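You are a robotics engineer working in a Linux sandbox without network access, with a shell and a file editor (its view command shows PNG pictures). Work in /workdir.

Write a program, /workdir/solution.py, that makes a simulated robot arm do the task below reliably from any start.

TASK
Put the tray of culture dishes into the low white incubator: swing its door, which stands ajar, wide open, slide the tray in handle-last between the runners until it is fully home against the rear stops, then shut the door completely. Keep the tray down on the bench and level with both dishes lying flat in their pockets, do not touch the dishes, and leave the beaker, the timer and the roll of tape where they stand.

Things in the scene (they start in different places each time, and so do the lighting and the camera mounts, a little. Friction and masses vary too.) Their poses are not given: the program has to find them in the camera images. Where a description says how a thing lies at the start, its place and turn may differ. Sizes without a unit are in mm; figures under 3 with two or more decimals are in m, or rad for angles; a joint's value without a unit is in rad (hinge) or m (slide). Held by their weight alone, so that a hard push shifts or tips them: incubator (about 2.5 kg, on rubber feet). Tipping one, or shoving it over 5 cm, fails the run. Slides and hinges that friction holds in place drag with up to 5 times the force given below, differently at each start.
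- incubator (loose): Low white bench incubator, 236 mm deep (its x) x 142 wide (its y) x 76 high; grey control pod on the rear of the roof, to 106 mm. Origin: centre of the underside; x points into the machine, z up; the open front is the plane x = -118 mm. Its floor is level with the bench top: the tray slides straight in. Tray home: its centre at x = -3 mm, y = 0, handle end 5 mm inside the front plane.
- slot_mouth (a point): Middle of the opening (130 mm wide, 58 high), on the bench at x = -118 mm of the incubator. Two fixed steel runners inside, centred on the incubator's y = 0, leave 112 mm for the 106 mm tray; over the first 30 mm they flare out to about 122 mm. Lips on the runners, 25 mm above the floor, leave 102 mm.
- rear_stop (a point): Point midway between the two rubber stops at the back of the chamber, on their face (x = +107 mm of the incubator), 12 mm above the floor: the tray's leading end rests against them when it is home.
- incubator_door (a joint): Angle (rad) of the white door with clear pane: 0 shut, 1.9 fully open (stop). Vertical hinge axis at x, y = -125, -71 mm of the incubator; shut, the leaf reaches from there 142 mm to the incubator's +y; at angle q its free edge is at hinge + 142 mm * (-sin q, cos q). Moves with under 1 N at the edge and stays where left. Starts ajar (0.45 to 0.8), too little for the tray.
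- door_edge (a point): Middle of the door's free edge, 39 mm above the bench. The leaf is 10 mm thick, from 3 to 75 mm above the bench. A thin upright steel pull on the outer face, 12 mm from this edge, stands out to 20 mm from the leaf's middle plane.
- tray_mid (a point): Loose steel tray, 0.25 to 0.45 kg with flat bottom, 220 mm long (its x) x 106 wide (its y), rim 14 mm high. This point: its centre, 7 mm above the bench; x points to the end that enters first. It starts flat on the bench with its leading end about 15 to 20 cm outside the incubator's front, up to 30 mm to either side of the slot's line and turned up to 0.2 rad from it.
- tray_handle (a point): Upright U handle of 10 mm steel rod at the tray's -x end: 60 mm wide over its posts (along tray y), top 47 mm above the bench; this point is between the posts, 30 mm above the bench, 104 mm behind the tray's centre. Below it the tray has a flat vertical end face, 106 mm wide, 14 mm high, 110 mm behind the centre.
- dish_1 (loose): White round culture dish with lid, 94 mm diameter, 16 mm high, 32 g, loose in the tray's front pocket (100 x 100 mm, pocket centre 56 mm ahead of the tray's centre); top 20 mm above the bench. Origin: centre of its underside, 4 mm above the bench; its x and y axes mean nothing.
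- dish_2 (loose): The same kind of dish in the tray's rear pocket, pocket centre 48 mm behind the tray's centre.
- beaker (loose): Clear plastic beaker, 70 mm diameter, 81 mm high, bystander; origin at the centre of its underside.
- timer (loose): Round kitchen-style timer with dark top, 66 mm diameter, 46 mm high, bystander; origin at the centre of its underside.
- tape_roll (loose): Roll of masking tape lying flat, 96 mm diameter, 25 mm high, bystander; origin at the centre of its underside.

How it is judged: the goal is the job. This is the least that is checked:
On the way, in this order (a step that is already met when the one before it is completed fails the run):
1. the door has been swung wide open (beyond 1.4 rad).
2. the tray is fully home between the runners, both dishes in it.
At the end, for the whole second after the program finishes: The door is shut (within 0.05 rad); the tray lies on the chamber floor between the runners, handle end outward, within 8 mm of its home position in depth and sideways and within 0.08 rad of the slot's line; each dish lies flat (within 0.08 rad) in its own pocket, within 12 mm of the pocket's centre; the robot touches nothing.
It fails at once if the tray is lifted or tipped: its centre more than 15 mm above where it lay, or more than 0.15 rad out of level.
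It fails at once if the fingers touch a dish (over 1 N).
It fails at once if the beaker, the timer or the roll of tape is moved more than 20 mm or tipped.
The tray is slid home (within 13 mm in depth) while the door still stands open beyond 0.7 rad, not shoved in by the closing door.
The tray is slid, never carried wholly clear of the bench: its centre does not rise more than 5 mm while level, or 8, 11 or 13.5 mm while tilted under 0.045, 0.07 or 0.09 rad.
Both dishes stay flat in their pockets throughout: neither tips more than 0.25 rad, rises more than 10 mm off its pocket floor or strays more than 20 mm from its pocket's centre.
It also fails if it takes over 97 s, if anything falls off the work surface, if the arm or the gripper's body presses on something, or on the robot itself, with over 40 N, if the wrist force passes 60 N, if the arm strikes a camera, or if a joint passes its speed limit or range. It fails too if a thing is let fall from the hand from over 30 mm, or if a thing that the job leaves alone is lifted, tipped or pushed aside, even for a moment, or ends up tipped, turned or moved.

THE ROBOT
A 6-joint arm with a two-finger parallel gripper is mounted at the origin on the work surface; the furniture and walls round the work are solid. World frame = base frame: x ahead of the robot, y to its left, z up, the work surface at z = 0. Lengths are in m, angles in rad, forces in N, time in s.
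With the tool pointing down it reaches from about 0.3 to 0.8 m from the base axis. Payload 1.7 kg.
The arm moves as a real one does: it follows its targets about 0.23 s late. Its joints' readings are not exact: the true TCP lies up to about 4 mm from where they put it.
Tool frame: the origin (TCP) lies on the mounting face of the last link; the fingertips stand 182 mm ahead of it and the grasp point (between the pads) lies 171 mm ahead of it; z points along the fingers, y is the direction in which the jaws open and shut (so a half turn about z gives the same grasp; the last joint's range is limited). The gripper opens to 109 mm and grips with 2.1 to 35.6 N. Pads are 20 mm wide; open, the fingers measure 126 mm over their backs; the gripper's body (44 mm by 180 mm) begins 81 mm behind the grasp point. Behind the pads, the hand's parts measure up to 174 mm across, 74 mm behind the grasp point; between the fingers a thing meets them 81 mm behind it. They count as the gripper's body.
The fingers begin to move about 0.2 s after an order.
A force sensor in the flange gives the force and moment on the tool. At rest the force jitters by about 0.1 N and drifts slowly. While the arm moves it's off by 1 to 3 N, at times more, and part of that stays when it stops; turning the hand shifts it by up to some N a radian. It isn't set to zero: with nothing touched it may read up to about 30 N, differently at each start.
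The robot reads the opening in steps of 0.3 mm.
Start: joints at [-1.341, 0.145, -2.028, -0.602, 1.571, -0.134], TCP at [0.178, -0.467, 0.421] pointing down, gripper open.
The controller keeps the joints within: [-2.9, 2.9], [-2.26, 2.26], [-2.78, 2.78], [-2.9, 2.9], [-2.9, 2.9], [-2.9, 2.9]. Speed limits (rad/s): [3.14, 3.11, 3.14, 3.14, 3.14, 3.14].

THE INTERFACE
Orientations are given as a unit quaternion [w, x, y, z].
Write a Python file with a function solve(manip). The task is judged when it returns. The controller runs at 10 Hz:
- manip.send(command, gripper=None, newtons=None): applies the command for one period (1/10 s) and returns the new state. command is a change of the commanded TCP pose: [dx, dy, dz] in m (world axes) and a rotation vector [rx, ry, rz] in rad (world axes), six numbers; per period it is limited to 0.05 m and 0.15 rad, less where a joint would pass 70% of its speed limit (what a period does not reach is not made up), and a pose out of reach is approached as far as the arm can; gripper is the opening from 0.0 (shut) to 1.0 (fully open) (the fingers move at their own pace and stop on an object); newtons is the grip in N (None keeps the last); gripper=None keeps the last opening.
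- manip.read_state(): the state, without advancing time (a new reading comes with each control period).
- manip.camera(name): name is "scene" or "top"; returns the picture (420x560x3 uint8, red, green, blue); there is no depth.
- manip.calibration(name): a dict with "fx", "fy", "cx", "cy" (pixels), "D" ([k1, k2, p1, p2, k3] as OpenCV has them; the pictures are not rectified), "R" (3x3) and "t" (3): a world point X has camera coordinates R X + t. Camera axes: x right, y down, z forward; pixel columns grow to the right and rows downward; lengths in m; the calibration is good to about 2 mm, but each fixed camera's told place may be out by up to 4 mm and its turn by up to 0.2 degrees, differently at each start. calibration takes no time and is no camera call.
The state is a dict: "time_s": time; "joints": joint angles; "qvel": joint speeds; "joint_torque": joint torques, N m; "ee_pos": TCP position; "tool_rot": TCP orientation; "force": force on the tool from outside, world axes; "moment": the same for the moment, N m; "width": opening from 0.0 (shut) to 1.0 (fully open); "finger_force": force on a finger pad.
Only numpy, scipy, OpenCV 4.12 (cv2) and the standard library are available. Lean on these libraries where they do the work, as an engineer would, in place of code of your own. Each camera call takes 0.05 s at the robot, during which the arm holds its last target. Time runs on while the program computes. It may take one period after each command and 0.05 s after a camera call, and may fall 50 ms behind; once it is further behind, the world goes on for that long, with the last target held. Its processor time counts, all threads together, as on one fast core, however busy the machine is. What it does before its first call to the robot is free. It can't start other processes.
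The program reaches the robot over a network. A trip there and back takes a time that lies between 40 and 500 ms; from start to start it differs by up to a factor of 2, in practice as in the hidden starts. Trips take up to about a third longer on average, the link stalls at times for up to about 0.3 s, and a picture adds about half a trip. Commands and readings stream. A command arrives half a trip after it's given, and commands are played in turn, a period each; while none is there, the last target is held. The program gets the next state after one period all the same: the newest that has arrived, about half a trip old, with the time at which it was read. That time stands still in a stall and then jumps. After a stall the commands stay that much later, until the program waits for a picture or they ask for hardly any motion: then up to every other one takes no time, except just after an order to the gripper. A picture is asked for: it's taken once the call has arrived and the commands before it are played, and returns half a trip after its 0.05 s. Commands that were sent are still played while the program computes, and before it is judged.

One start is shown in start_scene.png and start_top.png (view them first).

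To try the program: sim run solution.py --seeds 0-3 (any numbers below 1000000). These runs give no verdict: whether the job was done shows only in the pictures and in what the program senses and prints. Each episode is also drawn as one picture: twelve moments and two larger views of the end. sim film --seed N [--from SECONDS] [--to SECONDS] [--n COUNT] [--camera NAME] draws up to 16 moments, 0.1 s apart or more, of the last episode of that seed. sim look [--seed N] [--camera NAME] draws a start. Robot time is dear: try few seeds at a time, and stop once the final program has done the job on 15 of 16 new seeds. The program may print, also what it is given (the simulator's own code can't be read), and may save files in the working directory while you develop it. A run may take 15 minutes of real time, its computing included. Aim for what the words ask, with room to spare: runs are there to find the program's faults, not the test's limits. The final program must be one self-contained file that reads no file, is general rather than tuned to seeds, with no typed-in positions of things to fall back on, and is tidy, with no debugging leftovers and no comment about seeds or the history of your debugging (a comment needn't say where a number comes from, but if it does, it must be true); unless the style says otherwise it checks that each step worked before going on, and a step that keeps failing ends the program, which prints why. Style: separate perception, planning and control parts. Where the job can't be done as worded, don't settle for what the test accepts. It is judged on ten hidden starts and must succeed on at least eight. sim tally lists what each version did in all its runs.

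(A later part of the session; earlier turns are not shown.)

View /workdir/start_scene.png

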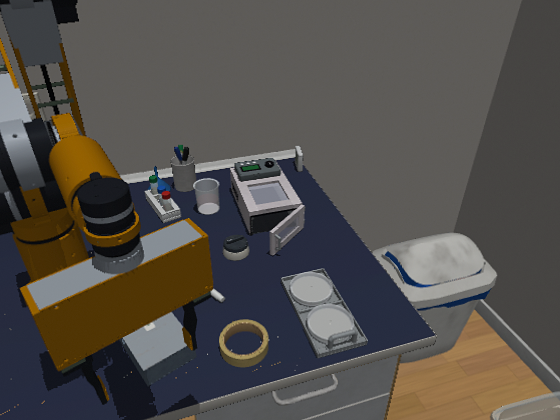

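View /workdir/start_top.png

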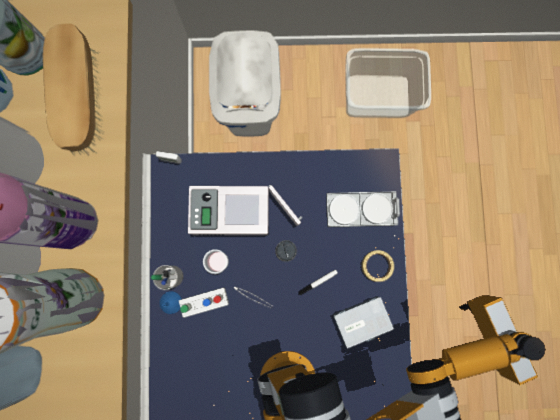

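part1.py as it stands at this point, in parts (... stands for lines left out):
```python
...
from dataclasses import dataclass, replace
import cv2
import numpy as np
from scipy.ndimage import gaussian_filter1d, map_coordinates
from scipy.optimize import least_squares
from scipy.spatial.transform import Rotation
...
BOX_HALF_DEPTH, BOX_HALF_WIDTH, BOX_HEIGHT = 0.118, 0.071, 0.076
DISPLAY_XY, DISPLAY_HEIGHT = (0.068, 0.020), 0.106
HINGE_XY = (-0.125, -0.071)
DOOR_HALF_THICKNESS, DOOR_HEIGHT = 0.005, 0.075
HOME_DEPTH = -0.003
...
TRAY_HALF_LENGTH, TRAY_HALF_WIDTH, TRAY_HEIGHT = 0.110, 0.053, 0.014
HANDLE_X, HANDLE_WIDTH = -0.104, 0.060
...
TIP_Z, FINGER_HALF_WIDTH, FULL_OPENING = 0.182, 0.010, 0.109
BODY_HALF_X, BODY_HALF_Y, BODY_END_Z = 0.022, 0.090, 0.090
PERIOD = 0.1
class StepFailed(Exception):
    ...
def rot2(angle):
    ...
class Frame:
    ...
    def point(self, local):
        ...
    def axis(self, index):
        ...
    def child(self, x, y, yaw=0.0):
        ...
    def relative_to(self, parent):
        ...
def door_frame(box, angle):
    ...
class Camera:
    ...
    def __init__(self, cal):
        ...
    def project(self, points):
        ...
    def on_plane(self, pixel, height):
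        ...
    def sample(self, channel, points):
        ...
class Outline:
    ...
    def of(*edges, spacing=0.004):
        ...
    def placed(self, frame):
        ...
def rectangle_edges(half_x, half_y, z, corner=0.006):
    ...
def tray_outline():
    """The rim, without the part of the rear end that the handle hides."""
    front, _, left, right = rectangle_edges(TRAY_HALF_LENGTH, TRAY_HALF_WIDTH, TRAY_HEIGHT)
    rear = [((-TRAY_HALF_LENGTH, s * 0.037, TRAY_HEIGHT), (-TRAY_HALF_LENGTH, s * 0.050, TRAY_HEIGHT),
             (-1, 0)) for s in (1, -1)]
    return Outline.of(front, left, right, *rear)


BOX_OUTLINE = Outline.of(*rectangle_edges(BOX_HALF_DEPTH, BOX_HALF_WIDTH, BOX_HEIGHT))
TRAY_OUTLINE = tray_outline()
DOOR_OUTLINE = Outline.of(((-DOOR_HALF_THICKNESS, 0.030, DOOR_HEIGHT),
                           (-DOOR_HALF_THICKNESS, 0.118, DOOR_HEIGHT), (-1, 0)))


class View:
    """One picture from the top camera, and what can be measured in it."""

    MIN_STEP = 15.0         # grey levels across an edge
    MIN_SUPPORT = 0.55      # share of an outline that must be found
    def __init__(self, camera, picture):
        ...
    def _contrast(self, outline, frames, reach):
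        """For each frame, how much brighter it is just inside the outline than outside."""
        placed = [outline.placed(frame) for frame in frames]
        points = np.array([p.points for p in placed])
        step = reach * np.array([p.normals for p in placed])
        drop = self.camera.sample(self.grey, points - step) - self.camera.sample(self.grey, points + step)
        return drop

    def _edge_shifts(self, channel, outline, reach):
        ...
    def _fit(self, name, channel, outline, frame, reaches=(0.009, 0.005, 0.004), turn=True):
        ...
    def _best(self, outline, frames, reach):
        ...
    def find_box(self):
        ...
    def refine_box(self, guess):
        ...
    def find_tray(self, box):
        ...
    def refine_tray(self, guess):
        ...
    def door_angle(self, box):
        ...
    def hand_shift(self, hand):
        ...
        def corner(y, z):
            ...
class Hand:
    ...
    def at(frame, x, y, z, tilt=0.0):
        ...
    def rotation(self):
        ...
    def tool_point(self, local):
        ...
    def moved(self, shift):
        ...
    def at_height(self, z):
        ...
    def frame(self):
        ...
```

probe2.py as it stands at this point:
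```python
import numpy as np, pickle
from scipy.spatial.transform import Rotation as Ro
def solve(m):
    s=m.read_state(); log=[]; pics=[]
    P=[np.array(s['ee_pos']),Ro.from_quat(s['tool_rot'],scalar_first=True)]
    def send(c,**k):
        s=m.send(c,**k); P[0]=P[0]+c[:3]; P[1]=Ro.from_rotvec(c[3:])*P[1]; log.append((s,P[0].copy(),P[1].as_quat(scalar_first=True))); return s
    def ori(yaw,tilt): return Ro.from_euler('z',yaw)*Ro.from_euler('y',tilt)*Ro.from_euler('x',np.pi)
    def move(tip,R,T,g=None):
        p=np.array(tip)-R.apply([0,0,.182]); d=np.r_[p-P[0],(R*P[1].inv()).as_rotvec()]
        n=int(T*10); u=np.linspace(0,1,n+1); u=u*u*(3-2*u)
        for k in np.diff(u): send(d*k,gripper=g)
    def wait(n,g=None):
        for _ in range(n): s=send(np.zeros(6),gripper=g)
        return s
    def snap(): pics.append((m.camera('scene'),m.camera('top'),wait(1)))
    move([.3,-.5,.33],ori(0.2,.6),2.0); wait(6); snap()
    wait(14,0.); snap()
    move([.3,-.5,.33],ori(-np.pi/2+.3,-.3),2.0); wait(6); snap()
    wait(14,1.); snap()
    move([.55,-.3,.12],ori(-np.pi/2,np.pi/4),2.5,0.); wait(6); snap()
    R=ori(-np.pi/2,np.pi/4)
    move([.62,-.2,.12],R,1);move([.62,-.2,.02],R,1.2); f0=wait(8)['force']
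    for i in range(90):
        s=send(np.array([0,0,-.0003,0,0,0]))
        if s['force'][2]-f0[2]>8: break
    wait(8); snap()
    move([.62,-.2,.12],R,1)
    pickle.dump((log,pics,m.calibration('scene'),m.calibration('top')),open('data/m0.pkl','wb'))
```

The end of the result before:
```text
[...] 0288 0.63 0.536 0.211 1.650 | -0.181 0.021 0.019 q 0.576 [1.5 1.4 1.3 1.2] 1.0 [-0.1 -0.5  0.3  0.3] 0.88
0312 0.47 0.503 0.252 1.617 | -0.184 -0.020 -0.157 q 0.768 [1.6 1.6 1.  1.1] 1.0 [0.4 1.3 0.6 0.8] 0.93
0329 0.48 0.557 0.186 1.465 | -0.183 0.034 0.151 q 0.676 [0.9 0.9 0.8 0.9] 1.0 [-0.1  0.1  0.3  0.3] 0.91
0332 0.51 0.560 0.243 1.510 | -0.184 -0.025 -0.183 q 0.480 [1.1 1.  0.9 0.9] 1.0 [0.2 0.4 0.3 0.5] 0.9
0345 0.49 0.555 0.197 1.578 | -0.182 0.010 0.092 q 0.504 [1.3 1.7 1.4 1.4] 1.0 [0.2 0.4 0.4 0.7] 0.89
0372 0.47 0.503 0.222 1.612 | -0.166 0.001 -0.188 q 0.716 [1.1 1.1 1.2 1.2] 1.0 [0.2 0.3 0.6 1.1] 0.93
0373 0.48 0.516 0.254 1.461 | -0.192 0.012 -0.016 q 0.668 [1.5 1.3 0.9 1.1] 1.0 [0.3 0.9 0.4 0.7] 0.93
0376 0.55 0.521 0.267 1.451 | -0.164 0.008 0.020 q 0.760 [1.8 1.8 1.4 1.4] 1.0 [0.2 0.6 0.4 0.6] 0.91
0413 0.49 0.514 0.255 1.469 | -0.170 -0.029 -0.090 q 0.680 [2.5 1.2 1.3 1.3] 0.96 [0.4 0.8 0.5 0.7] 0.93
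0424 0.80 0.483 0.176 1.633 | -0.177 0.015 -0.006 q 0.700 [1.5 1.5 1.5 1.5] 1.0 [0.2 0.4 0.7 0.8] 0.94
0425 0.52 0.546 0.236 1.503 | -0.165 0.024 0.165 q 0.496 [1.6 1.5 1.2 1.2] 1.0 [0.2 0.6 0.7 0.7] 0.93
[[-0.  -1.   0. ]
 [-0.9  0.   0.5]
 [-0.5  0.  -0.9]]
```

```bash
cd /workdir; python3 - <<'E'
s=open('part1.py').read()
s=s.replace('''BOX_OUTLINE = Outline.of(*rectangle_edges(BOX_HALF_DEPTH, BOX_HALF_WIDTH, BOX_HEIGHT))''','''GLARE = 0.0012      # white paint looks this much larger than it is
BOX_OUTLINE = Outline.of(*rectangle_edges(BOX_HALF_DEPTH + GLARE, BOX_HALF_WIDTH + GLARE, BOX_HEIGHT))''')
s=s.replace("((-DOOR_HALF_THICKNESS, 0.030","((-DOOR_HALF_THICKNESS - GLARE, 0.030").replace("(-DOOR_HALF_THICKNESS, 0.118","(-DOOR_HALF_THICKNESS - GLARE, 0.118")
s=s.replace('''        drop = self.camera.sample(self.grey, points - step) - self.camera.sample(self.grey, points + step)
        return drop
''','''        return self.camera.sample(self.grey, points - step) - self.camera.sample(self.grey, points + step)
''')
s+='''

TRAVEL_HEIGHT = 0.110       # fingertips clear the door, the roof and the bystanders
DOOR_PUSH_HEIGHT = 0.052
DOOR_OPEN, DOOR_WIDE_ENOUGH, DOOR_SHUT_ENOUGH = 1.76, 1.62, 0.03
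OPEN_RADIUS, SHUT_RADIUS = 0.120, 0.100     # the second keeps clear of the pull
DOOR_LEAD = 0.014           # gap between fingers and leaf on the way down
GRIP_TILT, GRIP_HEIGHT, GRIP_AHEAD = 0.52, 0.028, 0.004
JAWS_CLEAR = 0.084
PUSH_TILT, PUSH_GAP = 0.30, 0.0035      # leaning lets the fingertips reach under the lintel
GATE_DEPTH = -BOX_HALF_DEPTH - TRAY_HALF_LENGTH - 0.014     # tray just short of the mouth
HANDOVER_DEPTH = HOME_DEPTH - 0.025     # as far as the gripping fingers clear the lintel


def line(start, end):
    """Straight path between two hand poses, over u = 0 to 1."""
    turn = (end.yaw - start.yaw + np.pi) % (2 * np.pi) - np.pi
    return lambda u: Hand(start.tip + u * (end.tip - start.tip), start.yaw + u * turn,
                          start.tilt + u * (end.tilt - start.tilt))


def lookout_pose(box):
    """Where the hand is in plain view and hides neither door nor incubator."""
    return Hand.at(box, -BOX_HALF_DEPTH - 0.120, 0, TRAVEL_HEIGHT, GRIP_TILT)


def door_pose(box, angle, opening):
    """Shut fingers with their edge on the leaf: its inner face to open, its outer to shut."""
    reach = DOOR_HALF_THICKNESS + FINGER_HALF_WIDTH
    x, radius = (reach, OPEN_RADIUS) if opening else (-reach, SHUT_RADIUS)
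    return Hand.at(door_frame(box, angle), x, radius, DOOR_PUSH_HEIGHT)


def door_sweep(box, start, end, opening):
    """Arc from a little short of the leaf at one angle to the leaf at another."""
    start += -DOOR_LEAD / OPEN_RADIUS if opening else DOOR_LEAD / SHUT_RADIUS
    return lambda u: door_pose(box, start + u * (end - start), opening)


def grip_pose(tray):
    """Jaws outside the handle's posts, above the rim and the dishes."""
    return Hand.at(tray, HANDLE_X + GRIP_AHEAD, 0, GRIP_HEIGHT, GRIP_TILT)


def carry_pose(hand, tray, goal):
    """Where a hand that holds the tray must go to bring it to the goal."""
    grip = hand.frame().relative_to(tray)
    return Hand.at(goal.child(grip.x, grip.y, grip.yaw), 0, 0, hand.tip[2], hand.tilt)


def misalignment(tray, box):
    """How far the worse end of the tray lies from the slot's line."""
    offset = tray.relative_to(box)
    return abs(offset.y) + TRAY_HALF_LENGTH * abs(np.sin(offset.yaw))


def push_pose(box, depth, gap):
    """Shut fingertips on the end face of a tray at this depth, a gap above the bench."""
    return Hand.at(box, depth - TRAY_HALF_LENGTH - FINGER_HALF_WIDTH * np.cos(PUSH_TILT), 0,
                   gap + FINGER_HALF_WIDTH * np.sin(PUSH_TILT), PUSH_TILT)


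# =================================================================== control

class Arm:
    """Streams hand poses to the robot and stops on unexpected force."""

    SPEED, TURN_RATE = 0.20, 0.9
    FORCE_LIMIT = 18.0

    def __init__(self, manip):
        self.manip = manip
        self.state = manip.read_state()
        self.fresh = True
        self.bias = np.array(self.state["force"])
        self._adopt_reading()
        back = self._rotation.apply((1, 0, 0))
        self.hand = Hand(self.tip(), np.arctan2(-back[1], -back[0]), 0.0)

    def _reading(self):
        return np.array(self.state["ee_pos"]), Rotation.from_quat(self.state["tool_rot"], scalar_first=True)

    def _adopt_reading(self):
        self._position, self._rotation = self._reading()

    def tip(self):
        position, rotation = self._reading()
        return position + rotation.apply((0, 0, TIP_Z))

    def force(self):
        return np.array(self.state["force"]) - self.bias

    def opening(self):
        return self.state["width"] * FULL_OPENING

    def step(self, hand, **jaws):
        position, rotation = hand.tool_point((0, 0, 0)), hand.rotation()
        command = np.append(position - self._position, (rotation * self._rotation.inv()).as_rotvec())
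        state = self.manip.send(command, **jaws)
        self.fresh = state["time_s"] > self.state["time_s"]
        self.state, self.hand, self._position, self._rotation = state, hand, position, rotation

    def hold(self, periods):
        for _ in range(periods):
            self.step(self.hand)

    def settle(self):
        """Wait until the readings show that the arm has caught up and stands still."""
        for waited in range(15):
            self.hold(1)
            near = np.linalg.norm(self.tip() - self.hand.tip) < 0.002
            if waited >= 2 and self.fresh and near and np.abs(self.state["qvel"]).max() < 0.012:
                return

    def tare(self):
        """Zero the force reading; the hand must be clear of everything."""
        self.settle()
        samples = []
        for _ in range(2):
            self.hold(1)
            samples.append(self.state["force"])
        self.bias = np.mean(samples, axis=0)

    def resync(self):
        """Remove any offset between the tracked target and the arm, which must be clear."""
        self.tare()
        self._adopt_reading()
        self.hold(1)
        self.settle()

    def order_jaws(self, opening, newtons=None):
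        self.step(self.hand, gripper=opening / FULL_OPENING, newtons=newtons)

    def await_jaws(self):
        """Wait, after an order, until the fingers have stopped."""
        self.hold(6)
        for _ in range(20):
            before = self.opening()
            self.hold(1)
            if self.fresh and abs(self.opening() - before) < 0.0005:
                return

    def _guard(self, limit):
        force = np.linalg.norm(self.force())
        if force > limit:
            self.step(replace(self.hand, tip=self.tip()))
            raise StepFailed(f"the hand met {force:.0f} N on its way")

    def follow(self, path, speed=SPEED, turn_rate=TURN_RATE):
        """Run along a path with a gentle start and stop, at these mean speeds."""
        poses = [path(u) for u in np.linspace(0, 1, 9)]
        length = sum(np.linalg.norm(b.tip - a.tip) for a, b in zip(poses, poses[1:]))
        turn = np.hypot(poses[-1].yaw - poses[0].yaw, poses[-1].tilt - poses[0].tilt)
        count = int(np.ceil(max(length / speed, turn / turn_rate, 0.4) / PERIOD))
        for u in np.arange(1, count + 1) / count:
            self.step(path(u * u * (3 - 2 * u)))
            self._guard(self.FORCE_LIMIT)

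    def move(self, goal, speed=SPEED, turn_rate=TURN_RATE):
        self.follow(line(self.hand, goal), speed, turn_rate)

    def travel(self, goal):
        """Go up, across and down."""
        if self.hand.tip[2] < TRAVEL_HEIGHT - 0.001:
            self.move(self.hand.at_height(TRAVEL_HEIGHT), 0.10)
        self.move(goal.at_height(max(goal.tip[2], TRAVEL_HEIGHT)))
        if goal.tip[2] < TRAVEL_HEIGHT - 0.001:
            self.settle()
            self.move(goal, 0.06)

    def creep(self, direction, distance, newtons, speed=0.002):
        """Inch along until resisted; return the fingertips' place then, or None if never."""
        start = self.hand.tip
        for _ in range(int(2 * distance / (speed * PERIOD)) + 8):
            if -self.force() @ direction > newtons:
                return self.tip()
            if (self.hand.tip - start) @ direction >= distance:
                break
            self.step(self.hand.moved(direction * speed * PERIOD * self.fresh))
        for _ in range(6):
            self.hold(1)
            if -self.force() @ direction > newtons:
                return self.tip()
        return None

    def slide(self, frame, distance, speed_at):
        """Go along the frame's x, giving way sideways and upward to steady forces."""
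        ahead, side, up = frame.axis(0), frame.axis(1), np.array([0, 0, 1.0])
        dead_band, give, jam = 3.0, 2e-5, 12.0
        done = 0.0
        while done < distance - 1e-6:
            stride = min(speed_at(done, distance - done) * PERIOD, distance - done)
            force = self.force()
            excess = force - np.clip(force @ side, -dead_band, dead_band) * side
            yielding = (excess @ side) * side + max(force[2] - dead_band, 0.0) * up
            self.step(self.hand.moved(stride * ahead + give * self.fresh * yielding))
            done += stride
            self._guard(jam if -force @ ahead > jam else self.FORCE_LIMIT)


# ====================================================================== task

class Job:
    """The steps of the task."""

    TRIES = 3
    TIME_LIMIT = 90.0

    def __init__(self, manip):
        self.manip = manip
        self.arm = Arm(manip)
        self.camera = Camera(manip.calibration("top"))
        self.box = self.tray = self.door = None

    def run(self):
        for step in (self.survey, self.register_camera, self.open_door, self.grip_tray,
                     self.slide_tray_in, self.push_tray_home, self.shut_door):
            self.attempt(step)

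    def attempt(self, step):
        name = step.__name__.replace("_", " ")
        for _ in range(self.TRIES):
            if self.arm.state["time_s"] > self.TIME_LIMIT:
                raise StepFailed(f"no time is left to {name}")
            try:
                result = step()
            except StepFailed as failure:
                print(f"{self.arm.state['time_s']:5.1f} s  {name} failed: {failure}")
            else:
                print(f"{self.arm.state['time_s']:5.1f} s  {name}: {result}")
                return
        raise StepFailed(f"could not {name} in {self.TRIES} tries")

    def look(self):
        self.arm.settle()
        return View(self.camera, self.manip.camera("top"))

    def look_at_door(self):
        view = self.look()
        self.box = view.refine_box(self.box)
        self.door = view.door_angle(self.box)
        return view

    def survey(self):
        view = self.look()
        self.box = view.find_box()
        self.tray = view.find_tray(self.box)
        self.door = view.door_angle(self.box)
        return f"door at {self.door:.2f} rad, tray {1e3 * misalignment(self.tray, self.box):.0f} mm off line"

    def register_camera(self):
        """Shift the camera's told place so that it sees the hand where the arm reads it."""
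        self.arm.order_jaws(0.0, 15.0)
        self.arm.travel(lookout_pose(self.box))
        self.arm.resync()
        view = self.look()
        shift = view.hand_shift(self.arm.hand)
        self.camera.position = self.camera.position - shift
        self.box, self.tray = (Frame(f.x - shift[0], f.y - shift[1], f.yaw) for f in (self.box, self.tray))
        return f"camera and arm differed by {1e3 * shift[0]:.1f}, {1e3 * shift[1]:.1f} mm"

    def open_door(self):
        arm = self.arm
        if self.door < DOOR_WIDE_ENOUGH:
            sweep = door_sweep(self.box, self.door, DOOR_OPEN, opening=True)
            try:
                arm.travel(sweep(0))
                arm.follow(sweep, 0.045)
                arm.hold(2)
            finally:
                arm.move(Hand.at(arm.hand.frame(), 0.008, 0, arm.hand.tip[2], arm.hand.tilt))
                arm.travel(grip_pose(self.tray).at_height(TRAVEL_HEIGHT))
                self.look_at_door()
        if self.door < DOOR_WIDE_ENOUGH:
            raise StepFailed(f"the door stands at only {self.door:.2f} rad")
        return f"door at {self.door:.2f} rad"

    def grip_tray(self):
        arm = self.arm
        arm.order_jaws(JAWS_CLEAR)
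        arm.await_jaws()
        arm.travel(grip_pose(self.tray).at_height(TRAVEL_HEIGHT))
        self.tray = self.look().refine_tray(self.tray)
        arm.travel(grip_pose(self.tray))
        arm.tare()
        arm.order_jaws(0.0, 12.0)
        arm.await_jaws()
        self.check_grip()
        return f"jaws {1e3 * arm.opening():.1f} mm apart"

    def check_grip(self):
        if abs(self.arm.opening() - HANDLE_WIDTH) > 0.005:
            raise StepFailed(f"the jaws, {1e3 * self.arm.opening():.0f} mm apart, do not hold the handle")

    def carry_tray(self, depth, speed):
        goal = self.box.child(depth, 0)
        self.arm.move(carry_pose(self.arm.hand, self.tray, goal), speed, 0.15)
        self.tray = goal

    def line_up_tray(self):
        """Bring the tray onto the slot's line just short of the mouth, correcting by sight."""
        self.carry_tray(self.tray.relative_to(self.box).x, 0.025)
        self.carry_tray(GATE_DEPTH, 0.05)
        for _ in range(4):
            self.tray = self.look().refine_tray(self.tray)
            error = misalignment(self.tray, self.box)
            self.carry_tray(GATE_DEPTH, 0.01)
            if error < 0.0025:
                return error
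        raise StepFailed(f"the tray stays {1e3 * error:.0f} mm off the slot's line")

    def slide_tray_in(self):
        arm = self.arm
        self.check_grip()
        error = self.line_up_tray()
        gate = arm.hand
        try:
            arm.slide(self.box, HANDOVER_DEPTH - GATE_DEPTH,
                      lambda done, left: min(0.018 + 0.5 * max(done - 0.045, 0), 0.045, 0.010 + left))
            arm.settle()
            self.check_grip()
        except StepFailed:
            arm.bias = arm.bias + arm.force() / 2
            arm.move(gate, 0.03)
            raise
        return f"entered {1e3 * error:.1f} mm or less off line"

    def push_tray_home(self):
        arm, box = self.arm, self.box
        ahead, down = box.axis(0), np.array([0, 0, -1.0])
        if arm.opening() > HANDLE_WIDTH / 2:
            arm.order_jaws(JAWS_CLEAR - 0.008)
            arm.await_jaws()
        start = push_pose(box, HANDOVER_DEPTH - 0.015, 0.0065)
        arm.move(start.at_height(arm.hand.tip[2]), 0.05)
        arm.order_jaws(0.0, 20.0)
        arm.hold(3)
        arm.move(start, 0.025)
        arm.tare()
        bench = arm.creep(down, 0.013, 1.5, speed=0.003)
        if bench is None:
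            raise StepFailed("the fingertips did not find the bench")
        height = bench[2] + PUSH_GAP
        arm.move(arm.hand.at_height(height))
        home = push_pose(box, HOME_DEPTH, 0).at_height(height)
        arm.move(home.moved(-0.004 * ahead), 0.016)
        stop = arm.creep(ahead, 0.010, 6.0)
        arm.move(start.at_height(height + 0.003), 0.04)
        if stop is None:
            raise StepFailed("the tray did not meet the rear stops")
        short = (home.tip - stop) @ ahead
        if short > 0.004:
            raise StepFailed(f"the tray sticks {1e3 * short:.0f} mm short of home")
        return f"met the stops {-1e3 * short:+.1f} mm from where they were expected"

    def shut_door(self):
        arm = self.arm
        arm.travel(lookout_pose(self.box))
        self.look_at_door()
        sweep = door_sweep(self.box, self.door, 0.004 / SHUT_RADIUS, opening=False)
        try:
            arm.travel(sweep(0))
            arm.follow(sweep, 0.045)
            arm.settle()
            drag = max(-arm.force() @ self.box.axis(0), 0.0)
            arm.creep(self.box.axis(0), 0.008, drag + 5.0, speed=0.0025)
        finally:
            arm.move(Hand.at(arm.hand.frame(), -0.012, 0, arm.hand.tip[2], arm.hand.tilt))
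            arm.travel(lookout_pose(self.box))
        self.look_at_door()
        if self.door > DOOR_SHUT_ENOUGH:
            raise StepFailed(f"the door still stands at {self.door:.2f} rad")
        return f"door at {self.door:.3f} rad"


def solve(manip):
    try:
        Job(manip).run()
    except StepFailed as failure:
        print(f"Stopped: {failure}")
'''
open('solution.py','w').write(s)
E
rm part1.py
cat > wrap.py <<'E'

_solve=solve
def solve(manip):
    import pickle
    class W:
        log=[];pics=[]
        def send(s,c,**k):
            st=manip.send(c,**k); s.log.append((st,np.array(c),k)); return st
        def read_state(s): return manip.read_state()
        def calibration(s,n): return manip.calibration(n)
        def camera(s,n):
            p=manip.camera(n); s.pics.append((len(s.log),p)); return p
    w=W()
    try: _solve(w)
    finally:
        ct=manip.calibration('top'); n='%08d'%int(abs(ct['t'][0])*1e8); print('log',n)
        pickle.dump((w.log,w.pics,manip.calibration('scene'),ct,manip.camera('scene')),open('data/r%s.pkl'%n,'wb'))
E
cat > ht.py <<'E'
import pickle
from solution import *
log,pics,cs,ct=pickle.load(open('data/m0.pkl','rb'))
s=pics[5][2];R=Rotation.from_quat(s['tool_rot'],scalar_first=True)
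h=Hand(s['ee_pos']+R.apply([0,0,.182]),np.pi/2,np.pi/4); print((h.rotation()*R.inv()).magnitude())
print(View(Camera(ct),pics[5][1]).hand_shift(h))
E
python3 ht.py && cat solution.py wrap.py > dev.py && sim run dev.py --seeds 0
```

```text
0.002164062287453901
[ 0.00145914 -0.00597152  0.        ]
seed 0: ran (80.9 s, 0.23 s of it while the program computed)
  peaks (forces smoothed over 0.04 s; joint_speed as a share of its limit): {'wrist_N': 15.43, 'joint_speed': 0.33}
  printed:
      0.2 s  survey: door at 0.74 rad, tray 8 mm off line
      5.4 s  register camera: camera and arm differed by 5.3, -5.6 mm
     15.3 s  open door: door at 1.75 rad
     21.1 s  grip tray: jaws 59.6 mm apart
     34.6 s  slide tray in: entered 0.6 mm or less off line
     44.8 s  push tray home: met the stops -3.4 mm from where they were expected
     58.7 s  shut door failed: the door still stands at 0.04 rad
     70.4 s  shut door failed: the door still stands at 0.04 rad
     79.2 s  shut door failed: the door still stands at 0.04 rad
    Stopped: could not shut door in 3 tries
    log 03768673
seed 0 drawn, picture: /workdir/pics/film_22_0.png
1 run
```

View /workdir/pics/film_22_0.png

```bash
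cd /workdir; python3 -c "import matplotlib" ; cat > an.py <<'E'
import pickle,sys
from solution import *
np.set_printoptions(precision=1,suppress=True,linewidth=200)
def load(n):
    log,pics,cs,ct,sc=pickle.load(open('data/r%s.pkl'%n,'rb'))
    cam=Camera(ct); b=View(cam,pics[0][1]).find_box()
    return log,pics,cam,b,sc
def hand(s):
    R=Rotation.from_quat(s['tool_rot'],scalar_first=True); x=R.apply([1,0,0])
    return Hand(s['ee_pos']+R.apply([0,0,.182]),np.arctan2(-x[1],-x[0]),np.arccos(-R.apply([0,0,1])[2]))
if __name__=='__main__':
    log,pics,cam,b,sc=load(sys.argv[1])
    sh=View(cam,pics[1][1]).hand_shift(hand(log[pics[1][0]][0])); cam.position-=sh; b=Frame(b.x-sh[0],b.y-sh[1],b.yaw)
    t=np.array([l[0]['time_s'] for l in log]);F=np.array([l[0]['force'] for l in log]);F=F-F[pics[1][0]]
    F[:,:2]=F[:,:2]@rot2(b.yaw)
    im=np.full((500,1900,3),255,np.uint8)
    for k in range(-20,21,5): cv2.line(im,(0,250-k*12),(1900,250-k*12),(200,)*3)
    for k in range(0,95,5): cv2.line(im,(k*22,0),(k*22,500),(200,)*3);cv2.putText(im,str(k),(k*22,495),0,.5,(0,0,0))
    for i,c in enumerate(((0,0,255),(0,160,0),(255,0,0))): cv2.polylines(im,[np.c_[t*22,250-F[:,i]*12].astype(np.int32)],False,c)
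    tiles=[]
    for i,p in pics:
        v=View(cam,p)
        try: r=v.refine_box(b).relative_to(b); print(round(t[i-1],1),'box %.1f %.1f %.4f'%(r.x*1e3,r.y*1e3,r.yaw),'door %.3f'%v.door_angle(v.refine_box(b)))
        except StepFailed as e: print(e)
        g=np.stack(np.meshgrid(np.arange(-.5,.135,.001),np.arange(.15,-.18,-.001)),-1)
        uv=cam.project(np.dstack([b.point(g),np.full(g.shape[:2],.075)])).astype(np.float32)
        tiles.append(cv2.remap(p,uv,None,cv2.INTER_CUBIC)[:,:633,::-1])
    while len(tiles)%3: tiles.append(tiles[0]*0)
    cv2.imwrite('pics/a.png',np.vstack([im[:,:1899]]+[np.hstack(tiles[i:i+3]) for i in range(0,len(tiles),3)]))
    for a in sys.argv[2:]:
        lo,hi=map(float,a.split('-'))
        for i in np.where((t>=lo)&(t<=hi))[0]:
            h=hand(log[i][0]); r=h.frame().relative_to(b)
            print('%.2f'%t[i],np.array([r.x,r.y,h.tip[2]])*1e3,F[i],'%.1f'%(log[i][0]['width']*109),'%.1f'%log[i][0]['finger_force'])
E
python3 an.py 03768673 38-44.5 54-57.5
```

View /workdir/pics/a.png

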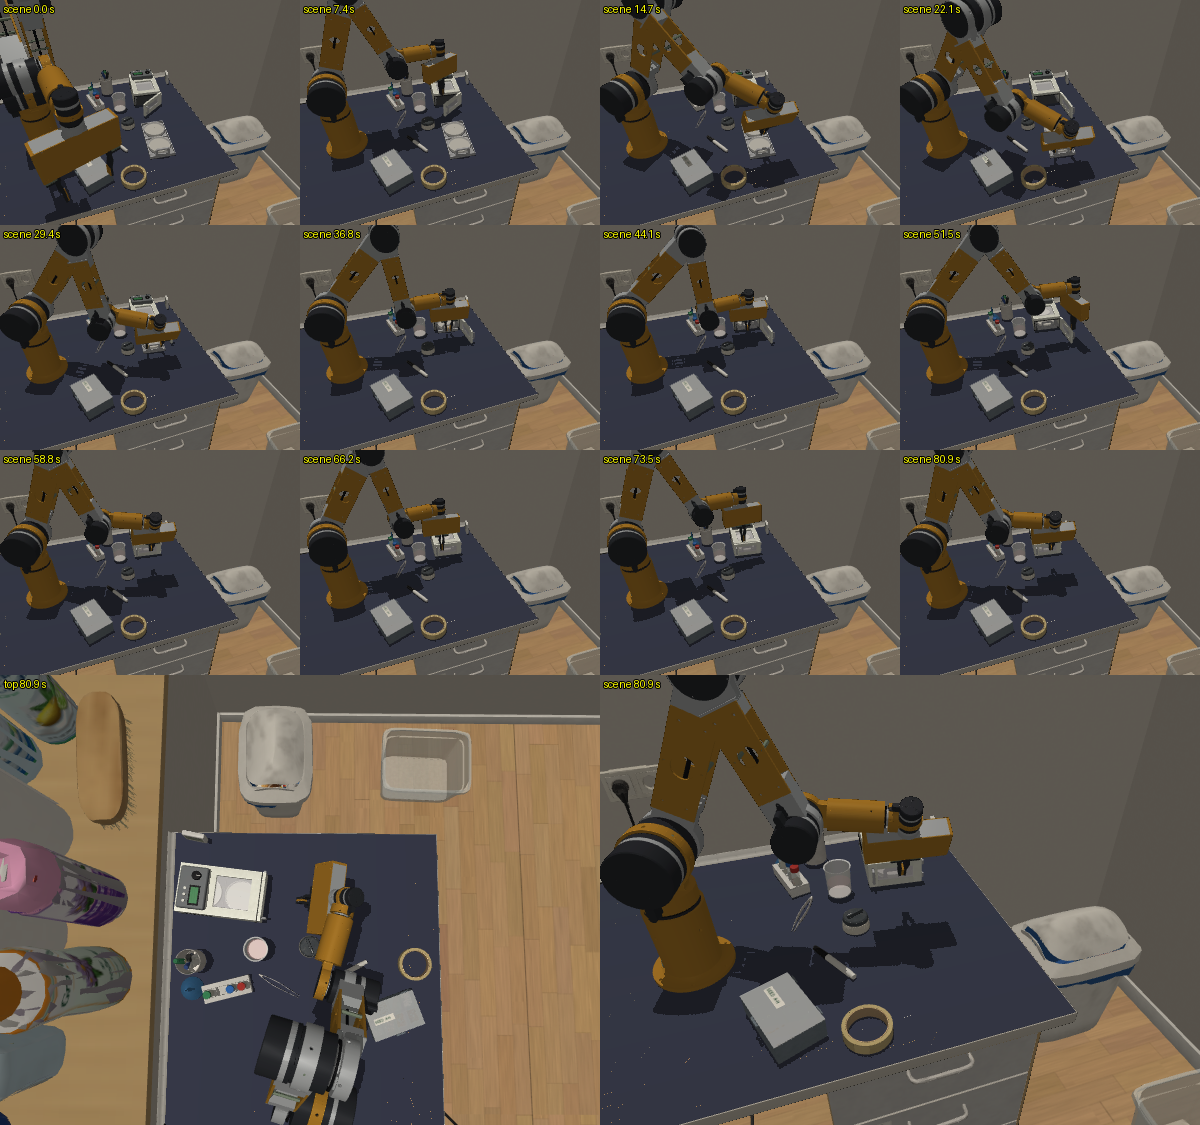

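```text
0.2 box 0.0 0.0 0.0002 door 0.744
5.4 box 0.0 0.0 -0.0001 door 0.744
15.3 box -0.0 0.0 -0.0003 door 1.752
17.3 box 0.0 0.0 -0.0004 door 1.752
25.0 box -0.0 0.0 -0.0000 door 1.752
26.1 box 0.0 0.0 -0.0002 door 1.752
47.0 box 0.0 0.0 -0.0002 door 1.752
58.7 box 1.3 0.0 0.0004 door 0.044
59.6 box 1.4 0.0 0.0004 door 0.044
70.4 box 0.2 -1.2 -0.0009 door -0.052
71.5 box 0.2 -1.2 -0.0011 door -0.052
the door is not to be seen
38.08 [-162.5    0.3    9.4] [ 0.7  0.  -0.4] 0.5 0.0
38.17 [-162.5    0.3    9.3] [ 0.3 -0.2 -0.5] 0.5 0.0
38.27 [-162.5    0.3    9.1] [ 0.5 -0.3 -0.8] 0.5 0.0
38.38 [-162.5    0.4    8.8] [ 0.3 -0.4 -0.6] 0.5 0.0
38.48 [-162.5    0.4    8.5] [ 0.5 -0.5 -0.4] 0.5 0.0
38.58 [-162.5    0.4    8.2] [ 0.6 -0.5 -0.5] 0.5 0.0
38.67 [-162.5    0.4    7.9] [ 0.8 -0.3 -0.7] 0.5 0.0
38.77 [-162.5    0.4    7.6] [ 0.6 -0.4 -0.6] 0.5 0.0
38.88 [-162.5    0.3    7.3] [ 0.7 -0.3 -0.7] 0.5 0.0
38.98 [-162.5    0.3    7. ] [ 0.9 -0.4 -0.8] 0.5 0.0
39.08 [-162.5    0.3    6.7] [ 1.  -0.4 -0.7] 0.5 0.0
39.17 [-162.5    0.4    6.4] [ 1.1 -0.1 -0.6] 0.5 0.0
39.27 [-162.5    0.4    6.1] [ 1.  -0.2 -0.7] 0.5 0.0
39.38 [-162.5    0.3    5.8] [ 1.1 -0.1 -0.4] 0.5 0.0
39.48 [-162.5    0.4    5.5] [ 1.1 -0.1 -0.4] 0.5 0.0
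39.58 [-162.5    0.4    5.2] [ 1.2 -0.4 -0.8] 0.5 0.0
39.67 [-162.5    0.3    4.9] [ 1.1 -0.2 -0.3] 0.5 0.0
39.77 [-162.5    0.3    4.6] [ 1.  -0.1 -0.2] 0.5 0.0
39.88 [-162.5    0.3    4.3] [ 1.2 -0.3 -0.5] 0.5 0.0
39.98 [-162.5    0.3    4.1] [0.9 0.4 0.6] 0.5 0.6
40.08 [-162.5    0.2    3.9] [0.5 2.3 3.3] 0.5 1.9
40.17 [-162.5    0.2    3.8] [-0.1  3.8  6.6] 0.5 3.5
40.27 [-162.4    0.1    3.7] [-0.9  5.8  9.2] 0.5 4.9
40.38 [-162.4    0.1    3.7] [-1.   6.   9.1] 0.5 4.9
40.48 [-162.4    0.1    3.7] [-1.   6.1  9.3] 0.5 4.9
40.58 [-162.5    0.1    3.8] [0.2 4.6 4.4] 0.5 2.5
40.67 [-162.5   -0.2    4.7] [ 0.8 -0.  -0.9] 0.5 0.0
40.77 [-162.4   -0.4    5.8] [ 0.9 -0.1 -0.9] 0.5 0.0
40.88 [-162.    -0.6    6.9] [ 0.9  0.4 -0.6] 0.5 0.0
40.98 [-161.4   -0.5    7.3] [ 0.6  0.  -1. ] 0.5 0.0
41.08 [-160.6   -0.1    7.4] [ 0.7  0.1 -1. ] 0.5 0.0
41.17 [-159.5    0.3    7.3] [ 0.7 -0.5 -0.9] 0.5 0.0
41.27 [-158.2    0.8    7.3] [ 0.6 -0.5 -1.1] 0.5 0.0
41.38 [-156.6    1.3    7.3] [ 0.4 -0.1 -1.1] 0.5 0.0
41.48 [-154.7    0.7    7.9] [ 0.8 -0.3 -1.4] 0.5 0.0
41.58 [-152.7    0.2    8.4] [ 0.6  0.1 -1.1] 0.5 0.1
41.67 [-150.8   -0.1    8.8] [-0.5 -0.  -1.9] 0.5 0.4
41.77 [-148.6   -0.1    8.5] [-0.9  0.1  0.2] 0.5 0.6
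41.88 [-146.3    0.1    7.9] [-0.9 -0.4  0.5] 0.5 0.6
41.98 [-143.9    0.5    7.3] [-1.1 -0.5  0.1] 0.5 0.6
42.08 [-141.6    0.7    7. ] [-0.6 -0.4  0.2] 0.5 0.6
42.17 [-139.3    0.8    6.9] [-1.1 -0.8  0.3] 0.5 0.6
42.27 [-137.1    0.9    6.8] [-1.3 -0.4  0.4] 0.5 0.6
42.38 [-135.     0.8    6.9] [-0.8 -0.3 -0.6] 0.5 0.5
42.48 [-133.1    0.8    6.9] [-1.  -0.4 -0.8] 0.5 0.5
42.58 [-131.4    0.7    6.9] [-0.7 -0.  -1.2] 0.5 0.4
42.67 [-129.9    0.7    7. ] [-0.4 -0.5 -1.6] 0.5 0.4
42.77 [-128.7    0.6    7.1] [-0.4 -0.7 -1.9] 0.5 0.4
42.88 [-127.7    0.5    7.1] [-0.2 -0.5 -1.5] 0.5 0.4
42.98 [-127.1    0.5    7.2] [-0.2 -0.1 -1.6] 0.5 0.3
43.08 [-126.8    0.4    7.2] [-0.3 -0.3 -1.7] 0.5 0.4
43.17 [-126.5    0.4    7.3] [-0.6 -0.5 -1.8] 0.5 0.5
43.27 [-126.4    0.3    7.2] [-1.6 -0.2 -1.4] 0.5 0.9
43.38 [-126.3    0.3    7.2] [-2.3 -0.2 -1.7] 0.5 1.4
43.48 [-126.2    0.2    7.2] [-3.2 -0.3 -1.3] 0.5 1.9
43.58 [-126.2    0.2    7.2] [-4.6 -0.5 -1.3] 0.5 2.5
43.67 [-126.1    0.1    7.2] [-5.5 -0.7 -0.9] 0.5 3.0
43.77 [-126.1    0.     7.2] [-6.1 -0.7 -0.9] 0.5 3.3
43.88 [-126.    -0.     7.2] [-6.9 -0.8 -0.8] 0.5 3.6
43.98 [-126.    -0.1    7.2] [-7.3 -0.5 -0.7] 0.5 3.8
44.08 [-126.    -0.1    7.2] [-7.2 -0.8 -0.8] 0.5 3.8
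44.17 [-126.    -0.1    7.2] [-6.5 -0.8 -0.6] 0.5 3.7
44.27 [-126.5   -0.5    7.4] [ 1.2 -0.3 -1. ] 0.5 0.0
44.38 [-130.3   -0.2    6.8] [ 1.   0.1 -1.6] 0.5 0.0
44.48 [-136.     0.     7.4] [ 1.8 -0.1 -1.2] 0.5 0.0
54.08 [-195.4    2.2   52. ] [ 0.6 -1.6 -3. ] 0.5 1.2
54.17 [-190.9    6.1   52. ] [ 0.1 -1.1 -3.2] 0.5 1.2
54.27 [-186.3    9.7   52. ] [ 0.2 -2.3 -2.6] 0.5 1.2
54.38 [-181.7   12.8   52. ] [ 0.6 -2.3 -3.5] 0.5 1.2
54.48 [-177.1   15.6   52. ] [-0.3 -1.5 -3.1] 0.5 1.2
54.58 [-172.7   18.    52. ] [-0.8 -2.4 -2.2] 0.5 1.2
54.67 [-168.5   20.    52. ] [-0.3 -1.6 -1.9] 0.5 1.2
54.77 [-164.5   21.7   52. ] [-0.9 -2.2 -2.1] 0.5 1.2
54.88 [-160.8   23.2   52. ] [-1.2 -2.3 -2.5] 0.5 1.2
54.98 [-157.4   24.4   52. ] [-1.1 -2.1 -2.2] 0.5 1.2
55.08 [-154.5   25.6   52. ] [-1.5 -1.9 -2.4] 0.5 1.2
55.17 [-152.    26.6   52. ] [-1.6 -2.6 -2.4] 0.5 1.2
55.27 [-149.6   27.5   52. ] [-1.3 -2.5 -2.3] 0.5 1.1
55.38 [-147.4   28.5   52. ] [-1.4 -2.6 -2.1] 0.5 1.1
55.48 [-145.8   28.8   52.1] [-1.4 -2.  -3.8] 0.5 1.1
55.58 [-144.9   28.9   52. ] [-1.9 -0.9 -2.9] 0.5 1.2
55.67 [-144.5   28.9   52. ] [-2.2  0.2 -1.6] 0.5 1.2
55.77 [-144.2   28.9   52. ] [-2.   1.4 -1.1] 0.5 1.2
55.88 [-144.2   28.9   52. ] [-2.9  2.  -0.5] 0.5 1.6
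55.98 [-144.2   28.9   51.9] [-3.   2.7 -0.3] 0.5 1.7
56.08 [-144.2   28.9   51.9] [-3.7  3.4  0.5] 0.5 2.1
56.17 [-144.1   28.9   51.9] [-5.7  3.5  0.8] 0.5 3.0
56.27 [-144.1   28.9   51.9] [-7.3  3.8  1.1] 0.5 3.7
56.38 [-144.1   28.9   51.9] [-8.8  4.3  2.1] 0.5 4.4
56.48 [-144.1   28.9   51.9] [-9.5  4.5  2.5] 0.5 4.9
56.58 [-144.1   28.9   51.9] [-9.6  4.5  2.3] 0.5 4.9
56.67 [-144.2   28.8   51.9] [-3.7  3.9  0. ] 0.5 2.2
56.77 [-145.5   28.1   52. ] [ 0.5 -0.5 -1.6] 0.5 0.0
56.88 [-149.1   28.3   51.3] [ 1.1  0.1 -2. ] 0.5 0.0
56.98 [-151.7   28.2   52.9] [ 1.1  0.5 -2.8] 0.5 0.0
57.08 [-152.9   27.3   59. ] [ 1.5 -0.  -3.3] 0.5 0.0
57.17 [-153.7   28.1   67.9] [ 1.2 -0.3 -3.1] 0.5 0.0
57.27 [-154.2   29.5   78.9] [ 0.2 -0.4 -2.8] 0.5 0.0
57.38 [-154.3   29.5   90.9] [ 0.3  0.1 -3.2] 0.5 0.0
57.48 [-154.5   28.9  100.9] [ 1.6 -0.4 -2.3] 0.5 0.0
Traceback (most recent call last):
  File "<string>", line 1, in <module>
    import matplotlib
ModuleNotFoundError: No module named 'matplotlib'
```

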